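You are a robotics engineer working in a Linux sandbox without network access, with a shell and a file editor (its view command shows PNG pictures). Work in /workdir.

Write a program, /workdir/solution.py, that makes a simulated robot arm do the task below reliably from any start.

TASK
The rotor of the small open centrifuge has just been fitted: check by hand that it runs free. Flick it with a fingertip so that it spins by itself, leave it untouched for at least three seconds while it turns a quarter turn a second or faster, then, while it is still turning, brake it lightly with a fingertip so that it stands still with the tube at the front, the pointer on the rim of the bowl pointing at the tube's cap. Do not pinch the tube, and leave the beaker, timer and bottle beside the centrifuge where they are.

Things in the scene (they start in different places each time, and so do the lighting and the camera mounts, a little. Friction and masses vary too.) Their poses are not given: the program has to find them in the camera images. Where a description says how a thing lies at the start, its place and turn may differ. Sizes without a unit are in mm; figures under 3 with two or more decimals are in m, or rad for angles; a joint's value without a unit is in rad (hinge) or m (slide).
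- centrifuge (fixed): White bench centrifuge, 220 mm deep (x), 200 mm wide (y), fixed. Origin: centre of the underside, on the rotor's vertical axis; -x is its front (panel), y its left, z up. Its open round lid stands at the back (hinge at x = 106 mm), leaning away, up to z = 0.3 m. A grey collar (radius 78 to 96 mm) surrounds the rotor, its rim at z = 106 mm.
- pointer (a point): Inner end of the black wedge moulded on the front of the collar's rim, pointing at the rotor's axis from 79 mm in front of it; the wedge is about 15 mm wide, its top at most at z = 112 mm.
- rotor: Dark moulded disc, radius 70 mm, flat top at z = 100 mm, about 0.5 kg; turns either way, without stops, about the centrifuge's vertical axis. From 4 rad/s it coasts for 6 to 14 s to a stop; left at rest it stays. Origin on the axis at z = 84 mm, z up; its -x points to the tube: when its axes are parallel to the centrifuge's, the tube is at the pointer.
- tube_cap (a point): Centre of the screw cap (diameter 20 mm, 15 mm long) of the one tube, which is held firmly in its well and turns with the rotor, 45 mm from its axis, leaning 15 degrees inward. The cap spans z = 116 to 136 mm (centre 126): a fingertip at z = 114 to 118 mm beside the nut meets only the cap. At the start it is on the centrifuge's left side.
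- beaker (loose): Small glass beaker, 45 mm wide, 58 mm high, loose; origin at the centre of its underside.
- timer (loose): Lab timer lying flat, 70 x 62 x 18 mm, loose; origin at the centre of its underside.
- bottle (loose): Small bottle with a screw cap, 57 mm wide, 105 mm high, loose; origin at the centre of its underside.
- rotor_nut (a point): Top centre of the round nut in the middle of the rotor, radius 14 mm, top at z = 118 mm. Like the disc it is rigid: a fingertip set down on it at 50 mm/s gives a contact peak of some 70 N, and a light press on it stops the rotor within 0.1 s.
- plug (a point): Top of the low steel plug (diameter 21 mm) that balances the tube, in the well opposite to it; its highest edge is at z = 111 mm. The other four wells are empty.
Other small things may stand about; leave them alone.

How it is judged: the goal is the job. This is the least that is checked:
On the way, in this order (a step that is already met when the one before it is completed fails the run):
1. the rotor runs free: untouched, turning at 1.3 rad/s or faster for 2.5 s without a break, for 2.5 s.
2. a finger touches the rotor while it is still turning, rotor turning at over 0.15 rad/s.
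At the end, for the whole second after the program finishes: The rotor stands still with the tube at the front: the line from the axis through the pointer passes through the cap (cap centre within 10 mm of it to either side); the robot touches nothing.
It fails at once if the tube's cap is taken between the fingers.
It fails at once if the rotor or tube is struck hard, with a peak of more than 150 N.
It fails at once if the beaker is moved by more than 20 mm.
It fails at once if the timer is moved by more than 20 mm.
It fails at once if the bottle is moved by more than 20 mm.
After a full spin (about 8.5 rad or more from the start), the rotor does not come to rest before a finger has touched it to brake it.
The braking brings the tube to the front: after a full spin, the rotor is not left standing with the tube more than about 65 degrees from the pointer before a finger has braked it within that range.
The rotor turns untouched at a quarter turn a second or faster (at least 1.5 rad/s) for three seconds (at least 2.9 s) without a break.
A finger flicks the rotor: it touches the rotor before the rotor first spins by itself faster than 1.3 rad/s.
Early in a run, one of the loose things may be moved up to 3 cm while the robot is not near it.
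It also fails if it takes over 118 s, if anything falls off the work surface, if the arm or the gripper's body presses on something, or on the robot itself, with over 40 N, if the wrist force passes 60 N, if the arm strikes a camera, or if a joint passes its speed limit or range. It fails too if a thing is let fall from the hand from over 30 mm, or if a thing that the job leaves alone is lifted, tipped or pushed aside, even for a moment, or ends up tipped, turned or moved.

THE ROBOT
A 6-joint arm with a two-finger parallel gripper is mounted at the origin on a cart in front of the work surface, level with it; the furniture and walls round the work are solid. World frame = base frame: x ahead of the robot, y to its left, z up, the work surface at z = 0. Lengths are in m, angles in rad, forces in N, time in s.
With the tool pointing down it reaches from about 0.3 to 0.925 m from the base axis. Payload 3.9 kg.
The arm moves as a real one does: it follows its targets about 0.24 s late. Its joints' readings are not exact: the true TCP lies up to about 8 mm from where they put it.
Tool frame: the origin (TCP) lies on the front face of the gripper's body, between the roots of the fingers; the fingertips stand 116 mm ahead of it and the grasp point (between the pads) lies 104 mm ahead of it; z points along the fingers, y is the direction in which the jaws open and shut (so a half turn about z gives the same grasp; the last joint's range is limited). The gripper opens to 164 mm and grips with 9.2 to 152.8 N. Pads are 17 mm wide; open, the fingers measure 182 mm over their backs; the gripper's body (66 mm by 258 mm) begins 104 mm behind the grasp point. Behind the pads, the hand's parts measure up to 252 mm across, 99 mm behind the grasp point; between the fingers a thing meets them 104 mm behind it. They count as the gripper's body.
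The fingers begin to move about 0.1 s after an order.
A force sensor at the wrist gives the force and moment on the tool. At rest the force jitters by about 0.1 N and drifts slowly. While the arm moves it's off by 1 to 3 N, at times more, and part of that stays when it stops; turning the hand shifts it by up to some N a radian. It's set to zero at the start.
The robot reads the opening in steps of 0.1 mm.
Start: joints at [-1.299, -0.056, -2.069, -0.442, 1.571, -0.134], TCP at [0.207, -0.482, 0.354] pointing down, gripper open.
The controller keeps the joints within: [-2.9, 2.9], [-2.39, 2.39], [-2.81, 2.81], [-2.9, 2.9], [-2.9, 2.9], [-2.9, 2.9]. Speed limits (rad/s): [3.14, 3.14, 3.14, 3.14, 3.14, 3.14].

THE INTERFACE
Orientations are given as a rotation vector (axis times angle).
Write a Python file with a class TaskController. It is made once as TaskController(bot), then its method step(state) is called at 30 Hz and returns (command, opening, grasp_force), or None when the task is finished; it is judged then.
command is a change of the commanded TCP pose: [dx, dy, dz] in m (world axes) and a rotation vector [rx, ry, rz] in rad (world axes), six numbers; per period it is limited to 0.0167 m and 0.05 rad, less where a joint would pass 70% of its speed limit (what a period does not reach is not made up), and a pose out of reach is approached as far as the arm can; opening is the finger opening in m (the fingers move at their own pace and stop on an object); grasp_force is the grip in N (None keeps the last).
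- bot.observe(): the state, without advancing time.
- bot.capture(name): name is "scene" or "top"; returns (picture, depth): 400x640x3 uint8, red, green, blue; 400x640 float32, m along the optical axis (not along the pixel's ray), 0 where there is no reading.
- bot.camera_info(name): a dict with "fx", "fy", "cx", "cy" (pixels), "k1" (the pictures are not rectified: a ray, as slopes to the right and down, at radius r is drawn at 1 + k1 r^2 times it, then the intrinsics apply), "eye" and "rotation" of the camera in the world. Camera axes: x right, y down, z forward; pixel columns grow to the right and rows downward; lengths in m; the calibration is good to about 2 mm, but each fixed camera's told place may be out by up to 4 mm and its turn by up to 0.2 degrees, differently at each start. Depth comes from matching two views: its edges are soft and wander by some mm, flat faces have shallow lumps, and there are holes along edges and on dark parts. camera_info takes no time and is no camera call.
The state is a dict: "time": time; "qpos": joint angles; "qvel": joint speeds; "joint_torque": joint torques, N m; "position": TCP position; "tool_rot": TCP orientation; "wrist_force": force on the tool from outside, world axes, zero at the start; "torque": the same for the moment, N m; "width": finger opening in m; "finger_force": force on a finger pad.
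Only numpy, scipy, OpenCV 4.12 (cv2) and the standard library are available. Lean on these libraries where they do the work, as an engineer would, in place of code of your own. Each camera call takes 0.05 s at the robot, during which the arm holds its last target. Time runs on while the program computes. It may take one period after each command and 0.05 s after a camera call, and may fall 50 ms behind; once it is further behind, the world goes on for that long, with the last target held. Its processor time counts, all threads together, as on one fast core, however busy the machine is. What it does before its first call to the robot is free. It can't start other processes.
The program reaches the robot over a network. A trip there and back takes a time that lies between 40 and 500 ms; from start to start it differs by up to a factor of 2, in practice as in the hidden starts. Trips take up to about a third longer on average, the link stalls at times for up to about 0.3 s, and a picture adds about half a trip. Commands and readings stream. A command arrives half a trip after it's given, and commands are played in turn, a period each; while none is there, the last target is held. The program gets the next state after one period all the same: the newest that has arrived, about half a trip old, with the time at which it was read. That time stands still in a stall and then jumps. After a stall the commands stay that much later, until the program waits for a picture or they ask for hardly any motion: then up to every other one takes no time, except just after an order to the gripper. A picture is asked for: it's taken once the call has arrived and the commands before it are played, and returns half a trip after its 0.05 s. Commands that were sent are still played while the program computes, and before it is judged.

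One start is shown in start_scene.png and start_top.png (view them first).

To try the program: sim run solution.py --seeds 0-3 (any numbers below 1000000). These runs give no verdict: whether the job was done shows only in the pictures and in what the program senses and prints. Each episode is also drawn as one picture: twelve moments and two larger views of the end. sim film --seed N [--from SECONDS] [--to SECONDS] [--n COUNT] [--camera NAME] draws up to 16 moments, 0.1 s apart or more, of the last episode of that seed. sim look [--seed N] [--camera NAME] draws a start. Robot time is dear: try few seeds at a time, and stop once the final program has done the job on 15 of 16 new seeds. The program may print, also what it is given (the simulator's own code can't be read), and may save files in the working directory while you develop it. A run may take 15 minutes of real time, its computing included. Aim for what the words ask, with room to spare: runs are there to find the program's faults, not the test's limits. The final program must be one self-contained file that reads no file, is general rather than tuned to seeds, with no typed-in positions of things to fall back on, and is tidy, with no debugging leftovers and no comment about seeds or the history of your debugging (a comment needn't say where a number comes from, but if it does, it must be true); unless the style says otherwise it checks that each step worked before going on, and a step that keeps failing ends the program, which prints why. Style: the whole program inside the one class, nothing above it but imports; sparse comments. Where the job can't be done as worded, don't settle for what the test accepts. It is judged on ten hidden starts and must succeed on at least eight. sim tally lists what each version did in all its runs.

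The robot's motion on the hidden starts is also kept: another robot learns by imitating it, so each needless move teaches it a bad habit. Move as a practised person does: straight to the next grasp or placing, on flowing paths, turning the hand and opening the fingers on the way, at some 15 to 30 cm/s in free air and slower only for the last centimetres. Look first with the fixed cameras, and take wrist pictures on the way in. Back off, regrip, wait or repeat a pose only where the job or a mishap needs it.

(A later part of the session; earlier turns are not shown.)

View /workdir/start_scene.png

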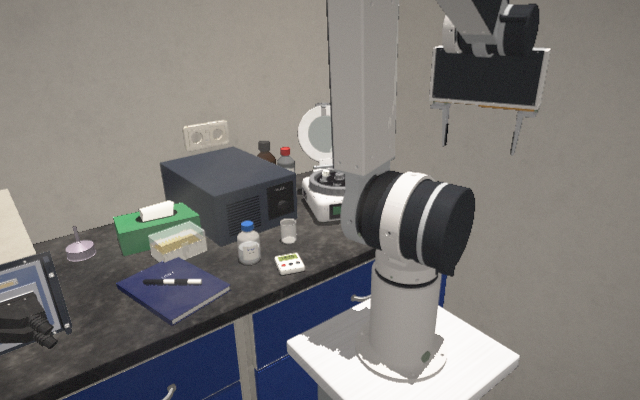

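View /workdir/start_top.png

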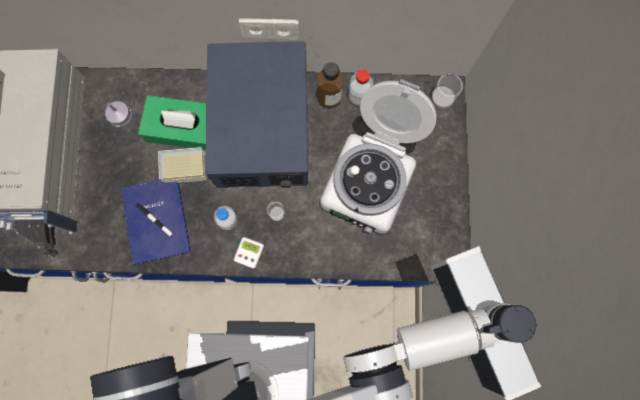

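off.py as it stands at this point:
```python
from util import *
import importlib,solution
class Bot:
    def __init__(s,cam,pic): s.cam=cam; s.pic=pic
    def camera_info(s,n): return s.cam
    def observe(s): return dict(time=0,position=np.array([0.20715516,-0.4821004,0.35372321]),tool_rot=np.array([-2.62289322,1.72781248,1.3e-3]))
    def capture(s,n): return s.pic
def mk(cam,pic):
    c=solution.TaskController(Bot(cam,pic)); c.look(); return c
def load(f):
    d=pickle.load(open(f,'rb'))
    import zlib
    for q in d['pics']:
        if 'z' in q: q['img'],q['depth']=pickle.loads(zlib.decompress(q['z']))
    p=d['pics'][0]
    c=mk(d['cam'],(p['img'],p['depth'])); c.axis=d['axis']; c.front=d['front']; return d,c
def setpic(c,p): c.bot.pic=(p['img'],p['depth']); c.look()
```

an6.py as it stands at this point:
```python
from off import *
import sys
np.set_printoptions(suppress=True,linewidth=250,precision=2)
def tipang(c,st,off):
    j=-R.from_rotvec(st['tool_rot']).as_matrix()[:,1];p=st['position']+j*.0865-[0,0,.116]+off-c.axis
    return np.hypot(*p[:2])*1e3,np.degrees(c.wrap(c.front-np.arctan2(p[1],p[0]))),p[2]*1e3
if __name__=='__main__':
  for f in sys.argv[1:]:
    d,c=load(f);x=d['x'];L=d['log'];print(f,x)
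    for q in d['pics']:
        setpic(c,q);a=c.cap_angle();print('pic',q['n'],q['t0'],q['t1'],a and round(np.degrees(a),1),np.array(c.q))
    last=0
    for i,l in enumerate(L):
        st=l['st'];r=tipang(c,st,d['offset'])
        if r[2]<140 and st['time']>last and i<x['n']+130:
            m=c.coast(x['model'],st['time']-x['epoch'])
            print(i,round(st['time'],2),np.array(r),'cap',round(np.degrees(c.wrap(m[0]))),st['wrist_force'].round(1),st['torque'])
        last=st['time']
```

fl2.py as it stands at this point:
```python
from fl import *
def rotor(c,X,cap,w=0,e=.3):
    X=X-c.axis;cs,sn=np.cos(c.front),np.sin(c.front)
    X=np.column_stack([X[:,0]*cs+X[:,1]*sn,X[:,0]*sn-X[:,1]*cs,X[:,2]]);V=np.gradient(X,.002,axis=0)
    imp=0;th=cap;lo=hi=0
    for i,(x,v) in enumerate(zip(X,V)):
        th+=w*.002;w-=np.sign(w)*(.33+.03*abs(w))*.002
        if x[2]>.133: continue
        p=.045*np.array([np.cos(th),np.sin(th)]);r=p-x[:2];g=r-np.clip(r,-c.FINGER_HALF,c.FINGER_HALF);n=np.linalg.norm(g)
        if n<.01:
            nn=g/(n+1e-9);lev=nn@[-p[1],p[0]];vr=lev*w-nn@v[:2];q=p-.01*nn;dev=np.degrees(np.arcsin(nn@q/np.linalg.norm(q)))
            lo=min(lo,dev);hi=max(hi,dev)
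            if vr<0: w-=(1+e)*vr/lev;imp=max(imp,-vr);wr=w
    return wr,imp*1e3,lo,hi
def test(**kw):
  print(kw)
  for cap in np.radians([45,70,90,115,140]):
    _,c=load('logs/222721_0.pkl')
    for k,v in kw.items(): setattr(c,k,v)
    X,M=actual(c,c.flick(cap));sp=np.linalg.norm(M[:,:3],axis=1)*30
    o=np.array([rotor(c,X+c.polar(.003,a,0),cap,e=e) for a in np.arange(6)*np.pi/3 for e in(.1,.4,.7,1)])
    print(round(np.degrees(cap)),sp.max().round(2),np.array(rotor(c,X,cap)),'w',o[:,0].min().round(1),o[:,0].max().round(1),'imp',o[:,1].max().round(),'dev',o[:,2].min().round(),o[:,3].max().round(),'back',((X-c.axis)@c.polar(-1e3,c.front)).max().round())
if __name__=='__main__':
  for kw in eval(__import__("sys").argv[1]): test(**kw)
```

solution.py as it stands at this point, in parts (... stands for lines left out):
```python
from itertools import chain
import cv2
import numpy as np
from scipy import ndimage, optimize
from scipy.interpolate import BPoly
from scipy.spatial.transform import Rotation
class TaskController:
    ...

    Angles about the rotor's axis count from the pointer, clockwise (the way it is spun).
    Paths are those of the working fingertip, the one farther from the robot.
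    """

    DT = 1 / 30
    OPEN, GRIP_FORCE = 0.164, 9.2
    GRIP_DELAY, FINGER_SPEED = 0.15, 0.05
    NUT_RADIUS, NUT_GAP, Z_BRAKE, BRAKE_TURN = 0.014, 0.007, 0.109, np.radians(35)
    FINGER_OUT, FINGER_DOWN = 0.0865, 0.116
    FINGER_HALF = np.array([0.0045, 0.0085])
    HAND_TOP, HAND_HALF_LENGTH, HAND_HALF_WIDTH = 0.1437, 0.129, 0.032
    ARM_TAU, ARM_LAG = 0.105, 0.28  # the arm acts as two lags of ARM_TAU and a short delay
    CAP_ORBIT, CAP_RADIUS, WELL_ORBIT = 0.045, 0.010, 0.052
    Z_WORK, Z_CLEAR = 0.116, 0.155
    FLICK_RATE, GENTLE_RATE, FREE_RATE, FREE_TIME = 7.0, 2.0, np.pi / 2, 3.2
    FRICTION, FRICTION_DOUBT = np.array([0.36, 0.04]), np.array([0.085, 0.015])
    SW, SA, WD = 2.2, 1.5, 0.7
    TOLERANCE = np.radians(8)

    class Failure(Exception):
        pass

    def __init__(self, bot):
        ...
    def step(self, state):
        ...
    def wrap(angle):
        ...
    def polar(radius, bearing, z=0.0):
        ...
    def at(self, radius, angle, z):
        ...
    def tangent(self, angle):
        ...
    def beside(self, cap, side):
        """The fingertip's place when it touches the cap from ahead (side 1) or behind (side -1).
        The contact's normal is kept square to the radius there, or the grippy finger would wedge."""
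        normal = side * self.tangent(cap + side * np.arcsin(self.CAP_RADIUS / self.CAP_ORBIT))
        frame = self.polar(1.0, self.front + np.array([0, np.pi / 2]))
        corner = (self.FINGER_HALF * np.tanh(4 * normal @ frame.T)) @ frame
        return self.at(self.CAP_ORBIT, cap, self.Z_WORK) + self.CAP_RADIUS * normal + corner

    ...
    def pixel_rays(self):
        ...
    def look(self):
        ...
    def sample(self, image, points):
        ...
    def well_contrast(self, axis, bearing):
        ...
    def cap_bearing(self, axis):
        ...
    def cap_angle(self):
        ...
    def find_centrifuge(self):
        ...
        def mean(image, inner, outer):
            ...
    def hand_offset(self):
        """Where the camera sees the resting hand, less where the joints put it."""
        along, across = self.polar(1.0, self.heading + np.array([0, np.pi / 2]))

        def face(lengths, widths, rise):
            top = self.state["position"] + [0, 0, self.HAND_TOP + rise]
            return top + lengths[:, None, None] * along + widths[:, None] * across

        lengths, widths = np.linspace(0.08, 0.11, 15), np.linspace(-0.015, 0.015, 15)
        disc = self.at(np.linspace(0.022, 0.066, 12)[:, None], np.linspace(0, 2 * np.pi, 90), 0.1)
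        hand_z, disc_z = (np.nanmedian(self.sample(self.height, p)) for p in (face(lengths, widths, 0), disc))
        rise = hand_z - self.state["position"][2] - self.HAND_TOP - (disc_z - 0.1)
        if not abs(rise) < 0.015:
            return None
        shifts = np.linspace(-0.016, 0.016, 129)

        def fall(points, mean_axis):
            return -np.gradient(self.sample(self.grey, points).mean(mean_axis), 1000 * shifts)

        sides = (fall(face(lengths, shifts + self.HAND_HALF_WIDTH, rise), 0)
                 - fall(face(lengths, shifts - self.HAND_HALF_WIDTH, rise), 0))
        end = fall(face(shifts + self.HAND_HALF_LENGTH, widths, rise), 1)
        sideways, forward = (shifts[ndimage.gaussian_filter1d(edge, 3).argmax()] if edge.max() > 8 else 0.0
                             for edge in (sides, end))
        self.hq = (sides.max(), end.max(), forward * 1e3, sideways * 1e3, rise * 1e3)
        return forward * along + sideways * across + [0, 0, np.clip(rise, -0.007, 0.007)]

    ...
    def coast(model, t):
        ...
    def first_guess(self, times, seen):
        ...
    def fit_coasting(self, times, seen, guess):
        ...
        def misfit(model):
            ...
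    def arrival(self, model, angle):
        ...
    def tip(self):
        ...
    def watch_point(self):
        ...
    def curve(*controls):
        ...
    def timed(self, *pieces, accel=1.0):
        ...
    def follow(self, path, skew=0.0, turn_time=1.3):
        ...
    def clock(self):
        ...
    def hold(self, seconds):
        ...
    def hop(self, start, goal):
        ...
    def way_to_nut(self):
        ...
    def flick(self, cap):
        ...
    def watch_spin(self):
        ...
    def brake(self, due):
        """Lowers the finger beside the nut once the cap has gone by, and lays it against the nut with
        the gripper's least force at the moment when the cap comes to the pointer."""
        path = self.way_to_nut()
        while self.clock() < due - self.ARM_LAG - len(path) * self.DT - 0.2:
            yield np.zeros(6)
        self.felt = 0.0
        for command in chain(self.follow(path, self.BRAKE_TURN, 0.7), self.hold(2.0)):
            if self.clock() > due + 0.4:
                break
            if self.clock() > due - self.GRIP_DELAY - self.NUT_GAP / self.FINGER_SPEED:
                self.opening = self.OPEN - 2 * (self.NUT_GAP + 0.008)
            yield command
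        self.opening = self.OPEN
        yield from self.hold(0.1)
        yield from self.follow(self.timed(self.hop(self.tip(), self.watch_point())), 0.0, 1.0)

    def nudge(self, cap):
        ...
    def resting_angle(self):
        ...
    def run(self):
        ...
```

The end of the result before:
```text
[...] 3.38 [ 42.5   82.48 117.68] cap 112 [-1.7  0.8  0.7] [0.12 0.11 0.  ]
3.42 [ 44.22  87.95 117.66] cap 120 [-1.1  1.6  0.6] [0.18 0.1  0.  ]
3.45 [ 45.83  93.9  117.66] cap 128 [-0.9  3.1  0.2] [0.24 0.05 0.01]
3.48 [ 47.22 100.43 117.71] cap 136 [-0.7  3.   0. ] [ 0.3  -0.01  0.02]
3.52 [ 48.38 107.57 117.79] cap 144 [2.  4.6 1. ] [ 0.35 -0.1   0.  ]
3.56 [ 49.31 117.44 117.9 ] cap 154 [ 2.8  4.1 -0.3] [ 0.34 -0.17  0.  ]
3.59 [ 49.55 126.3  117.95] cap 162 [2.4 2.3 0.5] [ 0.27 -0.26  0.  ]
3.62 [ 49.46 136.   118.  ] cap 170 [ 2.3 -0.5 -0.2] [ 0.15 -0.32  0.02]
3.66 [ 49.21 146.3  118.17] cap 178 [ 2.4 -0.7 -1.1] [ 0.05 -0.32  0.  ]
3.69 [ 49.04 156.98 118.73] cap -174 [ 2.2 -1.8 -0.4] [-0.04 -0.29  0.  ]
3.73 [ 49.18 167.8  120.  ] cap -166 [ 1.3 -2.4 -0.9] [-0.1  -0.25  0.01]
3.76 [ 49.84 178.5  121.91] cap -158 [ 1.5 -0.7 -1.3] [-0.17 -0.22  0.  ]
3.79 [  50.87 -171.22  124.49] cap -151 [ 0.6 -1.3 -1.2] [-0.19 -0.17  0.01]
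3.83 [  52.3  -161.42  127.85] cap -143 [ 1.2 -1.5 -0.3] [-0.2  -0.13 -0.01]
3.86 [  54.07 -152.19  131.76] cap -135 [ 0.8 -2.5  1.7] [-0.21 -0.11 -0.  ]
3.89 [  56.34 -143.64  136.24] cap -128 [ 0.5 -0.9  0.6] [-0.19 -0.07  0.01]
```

```bash
cd /workdir; cat > exp.py <<'E'

_S=TaskController
class TaskController(_S):
    def run(self):
        self.look(); self.find_centrifuge(); cap=self.cap_angle(); self.offset=self.hand_offset(); print(self.offset*1e3)
        yield from self.follow(self.timed((self.curve(self.tip(),self.watch_point()),.25)))
        yield from self.hold(.3)
        self.look(); self.offset=self.hand_offset(); print(self.offset*1e3)
        for side,zs in((1,[.105,.108,.111,.114,.117]),(-1,[.105,.111])):
            base=.164 if side>0 else .13
            self.opening=base
            def spot(z): return self.at(.0255,np.pi*(side>0),z)+self.polar((.164-base)/2,self.front+np.pi)
            yield from self.follow(self.timed(self.hop(self.tip(),spot(zs[0]))))
            for z in zs:
                yield from self.follow(self.timed((self.curve(self.tip(),spot(z)+1e-6),.05)))
                yield from self.hold(.9)
                f0=self.state['wrist_force'].copy();tr=[]
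                for i in range(75):
                    self.opening=base-side*min(i*.0007,.034)
                    yield np.zeros(6)
                    tr.append([(base-self.state['width'])*side*500,self.state['finger_force'],*(self.state['wrist_force']-f0)])
                tr=np.array(tr);F=np.linalg.norm(tr[:,2:],axis=1);k=np.argmax(F>.6)
                print(side,z,'travel at contact',tr[k,0].round(1),'then',tr[min(k+5,74)].round(1),'end',tr[-1].round(1))
                self.opening=base
                yield from self.hold(.5)
E
cat solution.py exp.py hook.py > dev.py; sim run dev.py --seeds 2
python3 -c "
from off import *
d,c=load('logs/209490_1.pkl');a=rect(d['cam'],d['pics'][0]['img'],c.axis,.11,.08,.0002)[...,::-1]
s=pickle.load(open('cap0.pkl','rb'))['scene'][0][80:160,420:540,::-1]
cv2.imwrite('a.png',np.hstack([a,cv2.resize(s,(1200,800),interpolation=cv2.INTER_CUBIC)]))"
```

View /workdir/a.png

```text
seed 2: ran (34.2 s, 0.18 s of it while the program computed)
  peaks (forces smoothed over 0.04 s; joint_speed as a share of its limit): {'wrist_N': 25.35, 'joint_speed': 0.48}
  printed:
    [ 2.46202433 -0.03059774 -0.72769437]
    [ 1.95344962 -1.22332931  1.26484212]
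    1 0.105 travel at contact 12.2 then [ 13.1   9.2  15.4 -10.4 -11.5] end [ 13.1   9.2  15.3 -10.4 -11.1]
    1 0.108 travel at contact 12.3 then [ 13.6   9.2  15.4 -10.8 -14.8] end [ 13.6   9.2  15.4 -10.7 -14.6]
    1 0.111 travel at contact 14.5 then [16.8  2.1  4.5 -3.3  1. ] end [17.   2.1  4.6 -3.3  0.9]
    1 0.114 travel at contact 0.0 then [0.  0.  0.2 0.  0.1] end [17.   0.   0.2 -0.   0.1]
    1 0.117 travel at contact 0.0 then [ 0.  0.  0. -0. -0.] end [17.   0.   0.1 -0.1  0.1]
    -1 0.105 travel at contact 4.2 then [  4.8   9.2 -14.8   9.6  14.8] end [  4.9   9.7 -15.5  10.2  17.4]
    -1 0.111 travel at contact 5.2 then [  6.3  10.1 -15.8  10.8   9.6] end [  6.4   9.8 -15.4  10.7   9.1]
    logs/209490_2.pkl
seed 2 drawn, picture: /workdir/pics/film_10_2.png
1 run
```

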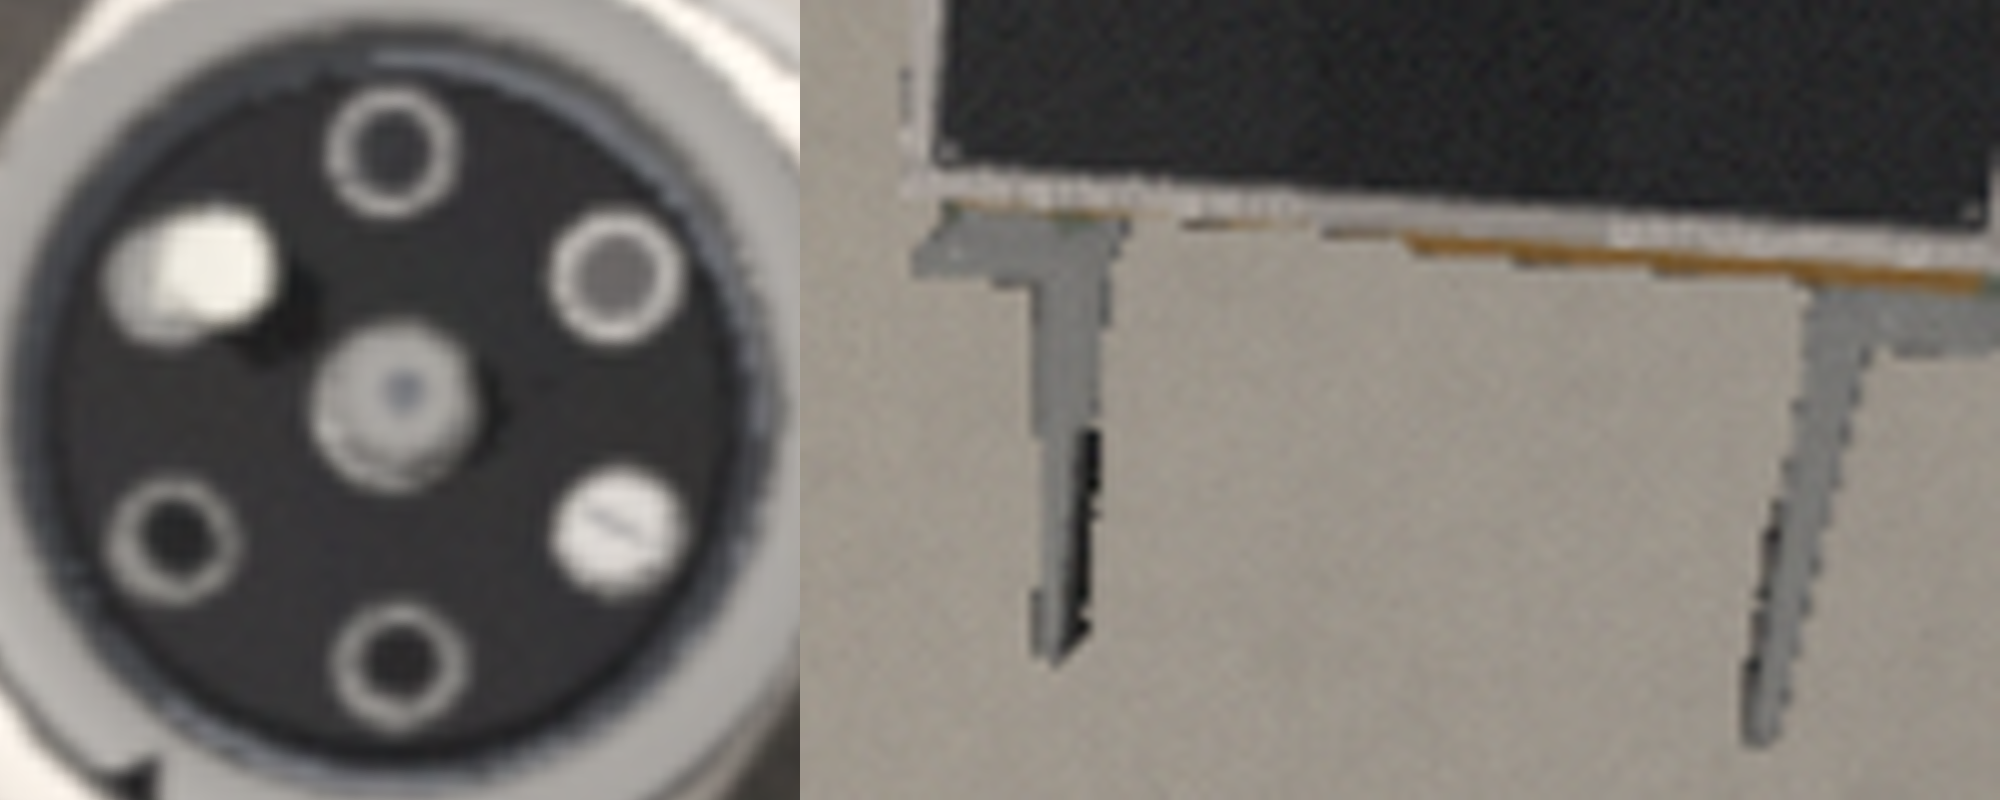

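```bash
cd /workdir; python3 -c "
from off import *
np.set_printoptions(suppress=True,precision=1,linewidth=200)
d=pickle.load(open('cap0.pkl','rb'));ci=d['scenei'];p,z=d['scene']
tcp=np.array([0.20715516,-0.4821004,0.35372321]);M=R.from_rotvec([-2.62289322,1.72781248,1.3e-3]).as_matrix();e=-M[:,1];l=np.array([-e[1],e[0],0])
out=[]
for off in (0,.033):
  b,a=np.mgrid[.17:-.14:-.0004,.15:-.15:-.0004]
  P=tcp+a[...,None]*e+b[...,None]*[0,0,1]+off*l
  uv=proj(ci,P).astype('f4');im=cv2.remap(p,uv[...,0],uv[...,1],cv2.INTER_CUBIC)[...,::-1].copy()
  f=lambda a,b:(int((.15-a)/.0004),int((.17-b)/.0004))
  if off: cv2.rectangle(im,f(.129,.1437),f(-.129,0),(0,0,255),1)
  else:
    for s in(1,-1): cv2.rectangle(im,f(s*.082,0),f(s*.091,-.116),(0,0,255),1)
  out.append(im)
cv2.imwrite('a.png',np.hstack(out))
P=cloud(ci,z)[55:100,440:530].reshape(-1,3)-tcp;print(np.median(P@l))
"; python3 - <<'E'
import sys;sys.path.insert(0,'/workdir')
import os;os.chdir('/workdir')
from an6 import *
d,c=load('logs/226751_0.pkl');last=0
for l in d['log'][100:330:4]:
    st=l['st'];print(round(st['time'],2),(st['position'][2]-.116)*1e3//.01/100,st['wrist_force'].round(1),st['torque'].round(2))
E
```

View /workdir/a.png

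```text
0.031622446422899256
4.48 120.29 [ 0.   0.7 -0.3] [ 0.02  0.02 -0.01]
4.64 119.7 [ 0.1  0.5 -0. ] [0.02 0.02 0.  ]
4.75 119.52 [0.2 0.6 0.1] [ 0.02  0.02 -0.  ]
4.88 119.41 [0.2 0.7 0.2] [ 0.02  0.02 -0.  ]
5.04 119.35 [ 0.1  0.7 -0. ] [ 0.02  0.02 -0.  ]
5.08 119.33 [0.1 0.7 0.1] [0.01 0.01 0.01]
5.2 119.31 [0.1 0.6 0.1] [ 0.03  0.02 -0.  ]
5.42 119.06 [0.  0.7 0. ] [0.01 0.02 0.  ]
5.56 118.88 [0.2 0.8 0.1] [ 0.02  0.01 -0.01]
5.69 118.67 [0.2 0.6 0.1] [0.03 0.02 0.  ]
5.84 118.45 [0.  0.7 0.1] [0.02 0.02 0.01]
5.91 118.35 [-0.   0.6  0. ] [ 0.02  0.02 -0.01]
6.04 118.13 [ 0.2  0.7 -0. ] [0.02 0.03 0.01]
6.22 117.88 [0.3 0.8 0.1] [ 0.03  0.02 -0.01]
6.33 117.73 [-0.   0.6  0. ] [0.01 0.02 0.  ]
6.39 117.63 [0.1 0.5 0.2] [ 0.02  0.03 -0.  ]
6.53 117.48 [0.1 0.5 0.1] [0.01 0.02 0.01]
6.76 117.09 [ 0.1  0.6 -0. ] [0.02 0.03 0.  ]
6.9 116.86 [0.4 0.6 0.1] [0.01 0.02 0.  ]
7.03 116.66 [0.2 0.4 0.2] [ 0.02  0.02 -0.01]
7.18 116.43 [0.3 0.4 0.2] [ 0.01  0.01 -0.  ]
7.26 116.31 [0.2 0.6 0.3] [0.02 0.02 0.  ]
7.45 116.0 [0.2 0.5 0.1] [0.01 0.01 0.  ]
7.53 115.88 [0.2 0.6 0.1] [0.01 0.01 0.  ]
7.64 115.72 [0.1 0.8 0.2] [ 0.01  0.02 -0.  ]
7.84 115.48 [ 0.3  0.6 -0. ] [ 0.02  0.02 -0.  ]
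7.96 115.3 [0.1 0.9 0. ] [0.02 0.03 0.  ]
8.1 115.05 [ 0.2  0.6 -0.1] [ 0.02  0.02 -0.01]
8.25 114.84 [0.4 0.8 0.1] [ 0.02  0.01 -0.01]
8.38 114.7 [ 0.2  0.9 -0.1] [ 0.02  0.01 -0.01]
8.51 114.49 [ 0.   0.9 -0.1] [ 0.02  0.02 -0.01]
8.64 114.26 [ 0.3  0.6 -0.1] [ 0.01  0.02 -0.  ]
8.78 114.04 [0.3 0.8 0.1] [ 0.02  0.02 -0.  ]
8.91 113.88 [0.3 0.7 0. ] [ 0.01  0.02 -0.01]
9.03 113.75 [ 0.1  0.7 -0. ] [0.02 0.01 0.  ]
9.16 113.56 [0.2 0.6 0.2] [0.01 0.02 0.  ]
9.32 113.27 [0.1 0.6 0.3] [ 0.02  0.02 -0.01]
9.43 113.09 [0.2 0.7 0.2] [0.02 0.02 0.  ]
9.57 112.84 [0.1 0.5 0.4] [ 0.02  0.02 -0.  ]
9.71 112.66 [0.2 0.4 0.3] [0.02 0.02 0.  ]
9.83 112.53 [0.3 0.4 0.1] [ 0.01  0.01 -0.  ]
9.94 112.38 [0.2 0.5 0.3] [ 0.02  0.01 -0.  ]
10.1 112.08 [0.1 0.6 0. ] [ 0.01  0.02 -0.  ]
10.16 111.98 [0.1 0.6 0.1] [0.02 0.02 0.01]
10.26 111.81 [0.1 0.6 0.1] [ 0.01  0.03 -0.01]
10.51 111.6 [-3.5  2.8  4.7] [ 0.41  0.63 -0.01]
10.64 111.55 [-6.5  4.8  8.5] [ 0.77  1.2  -0.01]
10.72 111.52 [-8.4  5.9 10.5] [ 0.97  1.52 -0.02]
10.91 111.45 [-11.7   8.2  14.6] [ 1.37  2.15 -0.04]
11.05 111.41 [-13.6   9.6  16.9] [ 1.58  2.51 -0.05]
11.14 111.4 [-14.    9.8  17.5] [ 1.65  2.62 -0.04]
11.25 111.39 [-14.3  10.   17.8] [ 1.68  2.68 -0.04]
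11.41 111.39 [-14.6  10.2  18.1] [ 1.71  2.71 -0.05]
11.52 111.39 [-14.6  10.2  18.1] [ 1.71  2.71 -0.05]
11.71 111.39 [-14.5  10.2  18.1] [ 1.72  2.72 -0.05]
11.8 111.39 [-14.7  10.2  18.2] [ 1.71  2.73 -0.05]
11.93 111.38 [-14.7  10.2  18.2] [ 1.72  2.72 -0.05]
12.11 111.39 [-14.7  10.2  18.2] [ 1.72  2.72 -0.05]
```

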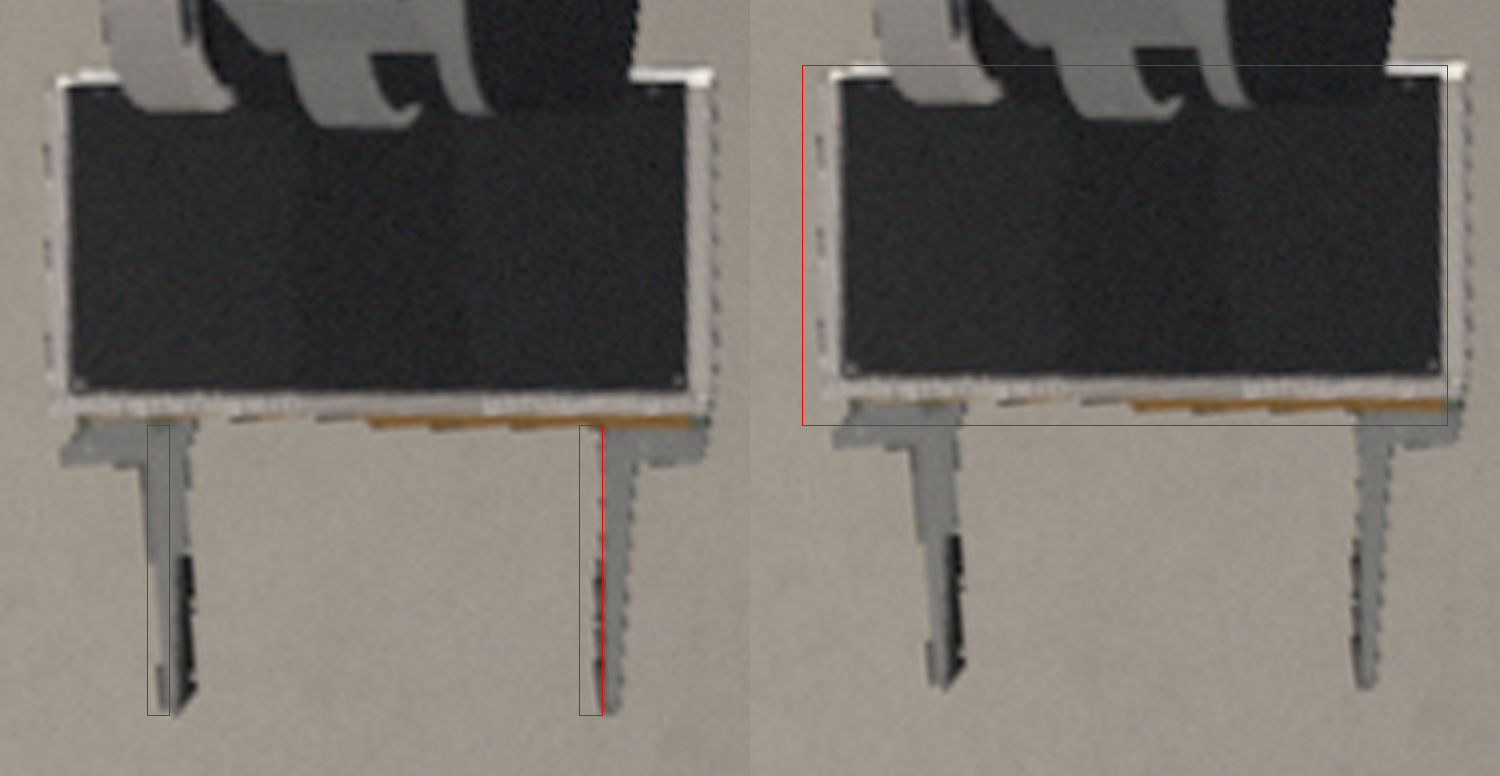

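```bash
cd /workdir; cat > exp.py <<'E'

_S=TaskController
class TaskController(_S):
    def run(self):
        self.look(); self.find_centrifuge(); cap=self.cap_angle(); self.offset=self.hand_offset(); print(np.round(self.hq,1),self.axis,np.degrees(self.front))
        yield from self.follow(self.timed((self.curve(self.tip(),self.watch_point()),.25)))
        yield from self.hold(.3)
        O=[]
        for k in range(2): self.look(); O.append(self.hand_offset()); print(np.round(self.hq,1))
        self.offset=np.mean(O,0)
        yield from self.follow(self.timed(self.hop(self.tip(),self.at(0,0,.119))))
        yield from self.hold(.8)
        f0=self.state['wrist_force'].copy()
        for i in range(200):
            yield from self.follow([self.tip()-[0,0,.002/30]])
            if self.state['wrist_force'][2]-f0[2]>1.5: break
        z=self.state['position'][2]-.116
        print('top raw',z*1e3,'with offset',(z+self.offset[2])*1e3)
        p=self.at(.0255,np.pi,z+self.offset[2]-.010);t=self.tip()
        yield from self.follow(self.timed((self.curve(t,t+[0,0,.03],p+[0,0,.04],p+[0,0,.03],p),.1)))
        yield from self.hold(1)
        f0=self.state['wrist_force'].copy()
        for i in range(90):
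            self.opening=.164-min(i*.0007,.04)
            yield np.zeros(6)
            if np.linalg.norm(self.state['wrist_force']-f0)>.8: break
        print('travel',(.164-self.state['width'])*500)
E
cat solution.py exp.py hook.py > dev.py; sim run dev.py --seeds 5-7;  sim run dev.py --seeds 1
```

```text
seed 5: ran (15.31 s, 0.11 s of it while the program computed)
  peaks (forces smoothed over 0.04 s; joint_speed as a share of its limit): {'wrist_N': 21.27, 'joint_speed': 0.46}
  printed:
    [82.3 39.6 -1.   0.5 -2.5] [ 0.54650737 -0.3540025   0.        ] 151.5
    [85.4 38.7 -4.  -2.3  1.8]
    [81.3 40.9 -1.7 -1.7 -0.4]
    top raw 112.01517585584499 with offset 112.73465023976362
    travel 13.176000000000007
    logs/200542_0.pkl
seed 6: ran (15.02 s, 0.48 s of it while the program computed)
  peaks (forces smoothed over 0.04 s; joint_speed as a share of its limit): {'wrist_N': 21.19, 'joint_speed': 0.45}
  printed:
    [68.2 33.4  0.  -2.8 -1.9] [ 0.57778838 -0.33763301  0.        ] 155.0
    [70.1 36.6 -0.8 -2.8  2.3]
    [71.2 36.6  2.2 -2.3  0.1]
    top raw 111.55715511700575 with offset 112.78054230084922
    travel 13.904
    logs/209206_0.pkl
seed 7: ran (13.73 s, 0.22 s of it while the program computed)
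  peaks (forces smoothed over 0.04 s; joint_speed as a share of its limit): {'wrist_N': 27.62, 'joint_speed': 0.46}
  printed:
    [82.2 41.5  0.  -1.  -1.7] [ 0.5216344  -0.35034034  0.        ] 150.0
    [85.8 41.  -1.5 -1.7  1.1]
    [88.6 42.1  1.  -1.2 -0.6]
    top raw 111.78235056707929 with offset 112.03404778552705
    travel 0.016000000000002124
    logs/226794_0.pkl
seed 5 drawn, picture: /workdir/pics/film_13_5.png
seed 6 drawn, picture: /workdir/pics/film_13_6.png
seed 7 drawn, picture: /workdir/pics/film_13_7.png
3 run
seed 1: ran (13.5 s, 0.11 s of it while the program computed)
  peaks (forces smoothed over 0.04 s; joint_speed as a share of its limit): {'wrist_N': 21.93, 'joint_speed': 0.3}
  printed:
    [70.2 40.5 -0.8  5.3  1.6] [ 0.45583691 -0.28396842  0.        ] 172.5
    [80.8 40.3 -5.8  2.7  3.3]
    [80.5 40.7 -3.2  3.  -0.1]
    top raw 112.47775076069645 with offset 114.08698928150221
    travel 12.896000000000004
    logs/224971_1.pkl
seed 1 drawn, picture: /workdir/pics/film_14_1.png
1 run
```

```bash
cd /workdir; python3 - <<'E'
s=open('solution.py').read()
def rep(a,b):
    global s
    assert s.count(a)==1,a
    s=s.replace(a,b)
rep("0.0865, 0.116","0.0856, 0.116")
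rep("[0.0045, 0.0085]","[0.0036, 0.0085]")
rep("= 0.1437, 0.129, 0.032","= 0.139, 0.129, 0.032\n    TIP_LEAN = 0.0044")
rep("GRIP_DELAY, FINGER_SPEED = 0.15, 0.05","GRIP_DELAY, FINGER_SPEED = 0.19, 0.07")
rep("0.007, 0.109,","0.007, 0.108,")
rep("Z_WORK, Z_CLEAR = 0.116","Z_WORK, Z_CLEAR = 0.117")
rep("if not abs(rise) < 0.015","if not abs(rise) < 0.018")
rep("        return forward * along + sideways * across + [0, 0, np.clip(rise, -0.007, 0.007)]","        lean = self.TIP_LEAN * self.axis / np.linalg.norm(self.axis)\n        return forward * along + sideways * across + lean + [0, 0, np.clip(rise, -0.008, 0.008)]")
rep("self.NUT_GAP + 0.008","self.NUT_GAP + 0.005")
rep("SW, SA, WD = 2.2, 1.5, 0.7","SW, SA, WD = 2.5, 1.6, 0.7")
rep("FREE_TIME = 7.0","FREE_TIME = 6.7")
rep("np.tanh(4 *","np.tanh(3 *")
open('solution.py','w').write(s)
E
python3 fl2.py "[{}]"
cat > an9.py <<'E'
from an6 import *
for f in sys.argv[1:]:
    d,c=load(f);x=d['x'];L=d['log'];T=x['epoch']+x['when']
    t=np.array([l['st']['time'] for l in L]);w=np.array([(.164-l['st']['width'])*500 for l in L]);ff=np.array([l['st']['finger_force'] for l in L]);F=np.array([l['st']['wrist_force'] for l in L])
    k=np.argmax(w>2);t2=np.interp(2,w[k-1:k+1],t[k-1:k+1])-T
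    q=[q for q in d['pics'] if q['n']>x['n']][0];setpic(c,q);e=c.cap_angle()
    j=np.argmax(w);print(f,'w0 %.1f rate %.2f npic %d trip %.2f | t(2mm) %+.3f travel %.1f ff %.1f Fmax %.0f flickF %.0f| err %+.1f = %+.3f s, less cmd %+.3f | head-az %.0f'%(x['model'][1],x['rate'],sum(q['n']==x['n'] for q in d['pics']),x['trip'],t2,w[j],ff.max(),np.linalg.norm(F,axis=1).max(),np.linalg.norm(F[:x['n']+25],axis=1).max(),np.degrees(e),e/x['rate'],e/x['rate']-t2-.085,np.degrees(c.wrap(c.front+np.pi-np.arctan2(c.axis[1],c.axis[0])))+35),x['model'][2:])
E
cat solution.py hook.py > dev.py; sim run dev.py --seeds 2-5; python3 an9.py $(ls -t logs/* | head -4)
```

```text
{}
45 0.41 [  6.33  50.83 -23.08  25.34] w 5.9 8.8 imp 97.0 dev -30.0 38.0 back 48.0
70 0.41 [  6.23  52.89 -17.83  20.1 ] w 5.5 7.4 imp 105.0 dev -25.0 30.0 back 45.0
90 0.41 [  6.69  49.12 -14.01  18.35] w 5.8 8.1 imp 83.0 dev -28.0 28.0 back 43.0
115 0.41 [  6.8   49.34 -19.17  20.12] w 5.6 7.8 imp 101.0 dev -31.0 36.0 back 44.0
140 0.46 [  6.83  49.62 -18.14  11.73] w 5.6 9.6 imp 101.0 dev -28.0 31.0 back 45.0
seed 2: ran (24.93 s, 0.13 s of it while the program computed)
  peaks (forces smoothed over 0.04 s; joint_speed as a share of its limit): {'wrist_N': 20.72, 'joint_speed': 0.55}
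  printed:
    found [ 0.4984 -0.3271  0.    ] [  0.77   0.46   0.27 145.5   58.  ] 85.0
    hand0 [63.6 41.3  2.2 -1.   4.1] [ 6.1 -2.4  4.1]
       [1.25 0.61 0.2 ] [-1.971  6.816  0.358  0.04 ] [ 3.54 25.13  5.1   3.91 27.92]
       [1.8  0.49 2.96] [-1.768  6.557  0.366  0.041] [ 4.01 25.13  5.44  3.46 27.75]
       [ 2.28  0.46 -0.65] [-1.755  6.575  0.364  0.041] [ 4.45 25.13  5.39  3.52 29.94]
       [2.75 0.48 1.75] [-1.762  6.58   0.36   0.04 ] [ 4.93 25.13  5.36  3.57 31.36]
    hand [75.  39.7  3.2  0.   3.9] [ 6.4 -4.3  3.9]
    rest 79.49999999999999 9.29175892200874
    The rotor ran free; the tube stands +0.5 degrees from the pointer.
    logs/209490_3.pkl
seed 3: ran (30.35 s, 0.28 s of it while the program computed)
  peaks (forces smoothed over 0.04 s; joint_speed as a share of its limit): {'wrist_N': 20.04, 'joint_speed': 0.44}
  printed:
    found [ 0.572  -0.3391  0.    ] [  0.6    0.38   0.24 161.    63.5 ] 134.0
    hand0 [76.2 42.6 -0.3 -4.   1.7] [ 5.1 -6.   1.7]
       [ 1.95  0.69 -3.02] [2.839 7.013 0.363 0.041] [ 4.43 31.42  5.28  3.94 36.41]
    hand [82.9 41.   2.5 -4.   4.2] [ 4.9 -6.7  4.4]
    rest 162.0 10.163520483038155
    The rotor ran free; the tube stands -2.0 degrees from the pointer.
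    logs/224973_2.pkl
seed 4: ran (26.77 s, 0.24 s of it while the program computed)
  peaks (forces smoothed over 0.04 s; joint_speed as a share of its limit): {'wrist_N': 20.7, 'joint_speed': 0.55}
  printed:
    found [ 0.5395 -0.3297  0.    ] [  0.55   0.44   0.25 145.    56.  ] 84.0
    hand0 [77.7 38.8 -3.8  4.2  5.9] [-1.4  0.1  5.9]
       [1.89 0.66 0.77] [-2.275  5.201  0.346  0.038] [ 4.32 18.85  5.58  2.47 19.  ]
       [ 2.56  0.68 -2.51] [-2.425  5.332  0.322  0.035] [ 4.99 18.85  5.21  2.92 22.75]
    hand [58.3 38.6 -5.  -3.8  6. ] [-2.5 -2.4  6.3]
    rest 121.0 9.247273625967551
    The rotor ran free; the tube stands -2.0 degrees from the pointer.
    logs/226751_1.pkl
seed 5: ran (26.68 s, 0.18 s of it while the program computed)
  peaks (forces smoothed over 0.04 s; joint_speed as a share of its limit): {'wrist_N': 20.04, 'joint_speed': 0.5}
  printed:
    found [ 0.5465 -0.354   0.    ] [  0.68   0.41   0.24 151.5   60.  ] 138.0
    hand0 [82.3 39.6 -1.   0.5  2.2] [ 2.6 -2.3  2.2]
       [2.02 0.95 1.89] [3.067 5.944 0.355 0.039] [ 4.67 25.13  4.78  3.38 29.46]
    hand [86.4 38.1 -1.5 -1.7  4.8] [ 1.4 -3.2  5. ]
    rest 85.49999999999997 9.517737258502166
    The rotor ran free; the tube stands -1.5 degrees from the pointer.
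    logs/200542_1.pkl
seed 2 drawn, picture: /workdir/pics/film_18_2.png
seed 3 drawn, picture: /workdir/pics/film_18_3.png
seed 4 drawn, picture: /workdir/pics/film_18_4.png
seed 5 drawn, picture: /workdir/pics/film_18_5.png
4 run
logs/209490_3.pkl w0 6.6 rate 3.57 npic 6 trip 0.29 | t(2mm) -0.061 travel 11.2 ff 9.3 Fmax 26 flickF 5| err +68.5 = +0.334 s, less cmd +0.310 | head-az 34 [0.36 0.04]
logs/224973_2.pkl w0 7.0 rate 3.94 npic 3 trip 0.49 | t(2mm) -0.081 travel 11.6 ff 10.2 Fmax 26 flickF 4| err +103.0 = +0.457 s, less cmd +0.452 | head-az 47 [0.36 0.04]
logs/226751_1.pkl w0 5.3 rate 2.92 npic 4 trip 0.44 | t(2mm) -0.054 travel 10.9 ff 9.2 Fmax 22 flickF 6| err +117.0 = +0.700 s, less cmd +0.669 | head-az 31 [0.32 0.03]
logs/200542_1.pkl w0 5.9 rate 3.38 npic 3 trip 0.52 | t(2mm) -0.031 travel 11.8 ff 9.5 Fmax 27 flickF 4| err +60.5 = +0.312 s, less cmd +0.258 | head-az 39 [0.36 0.04]
```

```bash
cd /workdir; cat > an7.py <<'E'
from an6 import *
for f in sys.argv[1:]:
    d,c=load(f);x=d['x'];L=d['log'];T=x['epoch']+x['when'];print(f,'contact due',round(T,3),'rate',round(x['rate'],2),'trip',round(x['trip'],3))
    last=0;h=c.front+np.pi+c.BRAKE_TURN;B=np.array([c.polar(1,h),c.polar(1,h+np.pi/2),[0,0,1]])
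    for l in L:
        st=l['st']
        if T-.1<st['time']<T+1. and st['time']>last: print(round(st['time']-T,3),np.array(tipang(c,st,d['offset'])),round((.164-st['width'])*500,1),round(st['finger_force'],1),(B@st['wrist_force']).round(1))
        last=st['time']
    for q in [q for q in d['pics'] if q['n']>x['n']][:5]:
        setpic(c,q);print('pic',round((q['t0']+q['t1'])/2-T,2),np.degrees(c.cap_angle()).round(1))
E
python3 an7.py logs/209490_3.pkl logs/226751_1.pkl
```

```text
logs/209490_3.pkl contact due 9.027 rate 3.57 trip 0.292
-0.01 [ 25.52 146.27 109.77] 4.0 0.0 [-0.3 -0.2 -0. ]
0.023 [ 25.54 146.18 109.53] 6.3 0.0 [-0.  -0.4  0.1]
0.04 [ 25.58 146.24 109.48] 7.5 6.3 [ 7.3 -7.1 -6.3]
0.073 [ 26.12 146.92 110.  ] 8.4 9.3 [ 18.7 -11.4 -14.6]
0.107 [ 26.5  146.08 109.92] 8.9 9.1 [ 17.9  -5.6 -11.2]
0.14 [ 27.09 144.4  109.94] 9.8 9.2 [18.9 -0.6 -9.4]
0.19 [ 27.87 142.29 110.02] 10.8 9.3 [19.4  3.8 -8.2]
0.223 [ 28.11 141.76 110.04] 11.0 9.3 [19.   3.4 -7.4]
0.257 [ 28.17 141.76 110.07] 11.2 9.2 [18.8 -0.  -8.3]
0.29 [ 28.15 141.94 110.07] 11.1 9.2 [18.3 -0.7 -8.6]
0.323 [ 28.12 142.08 110.06] 11.0 9.2 [18.6 -0.9 -8.4]
0.357 [ 28.11 142.16 110.07] 11.0 9.2 [18.3 -1.  -8.3]
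0.39 [ 28.12 142.16 110.06] 11.0 9.2 [18.3 -0.4 -8.2]
0.423 [ 28.13 142.16 110.06] 11.0 9.2 [18.4 -0.1 -8.1]
0.457 [ 28.13 142.18 110.06] 11.0 9.2 [18.3 -0.4 -8.1]
0.49 [ 28.13 142.19 110.06] 11.0 9.2 [18.3 -0.5 -8.1]
0.523 [ 28.13 142.19 110.06] 11.0 9.2 [18.4 -0.3 -8.1]
0.573 [ 28.11 142.21 110.04] 10.9 7.3 [15.5 -0.1 -6.7]
0.59 [ 27.94 142.34 109.92] 10.5 3.5 [ 7.3  1.9 -2.5]
0.69 [ 26.37 144.06 108.85] 4.8 0.0 [ 0.3 -0.6 -0.1]
0.723 [ 26.2  143.98 108.89] 2.5 0.0 [ 0.5 -0.6 -0.8]
0.757 [ 25.95 143.9  109.18] 1.2 0.0 [-0.2 -0.8 -0.8]
0.79 [ 25.57 143.87 109.73] 0.6 0.0 [ 0.1 -1.2 -1.5]
0.823 [ 25.18 144.07 110.7 ] 0.3 0.0 [-0.2 -0.2 -1.4]
0.857 [ 24.98 144.46 112.25] 0.1 0.0 [-0.4 -0.4 -1.7]
0.89 [ 24.95 144.98 114.28] 0.1 0.0 [-0.9 -1.1 -0.3]
0.923 [ 25.02 145.41 116.53] 0.0 0.0 [-0.2 -1.5 -0.5]
0.973 [ 25.1  145.84 120.02] 0.0 0.0 [-1.1 -0.3  1. ]
pic 1.68 68.5
pic 2.24 76.5
pic 2.76 79.5
pic 3.28 79.5
pic 13.69 0.5
logs/226751_1.pkl contact due 9.143 rate 2.92 trip 0.442
-0.077 [ 25.48 146.25 110.08] 0.9 0.0 [0.  0.4 0.1]
-0.043 [ 25.51 146.17 109.77] 2.5 0.0 [0.2 0.1 0.4]
-0.01 [ 25.54 146.11 109.53] 4.6 0.0 [0.2 0.  0.5]
0.023 [ 25.55 146.05 109.34] 6.9 0.0 [-0.1  0.2  0.6]
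0.09 [ 26.36 146.31 109.86] 8.6 9.1 [ 18.1  -7.1 -10.7]
0.123 [ 26.79 145.09 109.87] 9.3 9.2 [19.2 -2.5 -8.6]
0.157 [ 27.25 143.59 109.89] 9.9 9.2 [19.1  1.8 -8.1]
0.19 [ 27.67 142.29 109.9 ] 10.4 9.2 [19.   4.2 -7.7]
0.198 [ 27.76 142.04 109.9 ] 10.5 9.2 [19.   4.2 -7.5]
0.223 [ 27.96 141.51 109.91] 10.8 9.2 [19.1  4.2 -7.2]
0.257 [ 28.06 141.25 109.9 ] 10.8 9.2 [18.5  2.5 -7.1]
0.29 [ 28.07 141.32 109.92] 10.9 9.2 [18.4  0.6 -8.2]
0.323 [ 28.05 141.44 109.92] 10.8 9.2 [18.6  0.2 -7.9]
0.373 [ 28.03 141.54 109.92] 10.8 9.2 [18.6 -0.  -7.9]
0.407 [ 28.04 141.55 109.92] 10.8 9.2 [18.6  0.3 -7.7]
0.44 [ 28.04 141.55 109.91] 10.8 9.2 [18.5  0.6 -7.5]
0.473 [ 28.04 141.56 109.91] 10.8 9.2 [18.4  0.4 -7.5]
0.507 [ 28.04 141.57 109.91] 10.8 9.2 [18.5  0.2 -7.7]
0.54 [ 27.95 141.62 109.84] 10.5 4.8 [ 9.8  2.9 -3.6]
0.573 [ 27.31 142.55 109.44] 9.2 0.0 [0.  0.3 1.1]
0.607 [ 26.66 143.6  109.04] 7.3 0.0 [-0.5 -0.4  0.6]
0.64 [ 26.42 143.84 108.83] 5.1 0.0 [-0.1 -0.1  0.4]
0.673 [ 26.27 143.79 108.65] 2.8 0.0 [ 0.2 -0.2 -0.6]
0.69 [ 26.18 143.76 108.65] 2.0 0.0 [ 0.6 -0.2 -0.7]
0.707 [ 26.06 143.75 108.72] 1.4 0.0 [ 0.2 -0.4 -0.5]
0.74 [ 25.75 143.81 109.1 ] 0.7 0.0 [-0.5 -0.4 -0.1]
0.773 [ 25.34 144.01 109.86] 0.4 0.0 [-0.2 -0.4 -0.6]
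0.807 [ 24.99 144.4  111.09] 0.2 0.0 [-0.7 -1.  -1. ]
0.84 [ 24.86 144.89 112.93] 0.1 0.0 [-0.5 -1.6 -0.1]
0.898 [ 24.9  145.69 117.07] 0.0 0.0 [-2.  -1.  -1.6]
0.932 [ 24.96 146.   119.71] 0.0 0.0 [-1.4 -1.1 -0.6]
0.965 [ 25.02 146.21 122.47] 0.0 0.0 [-1.2 -0.2 -1.2]
0.998 [ 25.07 146.39 125.34] 0.0 0.0 [ 0.   0.2 -0.2]
pic 1.54 117.0
pic 2.3 121.0
pic 2.98 121.0
pic 15.21 -2.0
pic 15.86 -2.0
```

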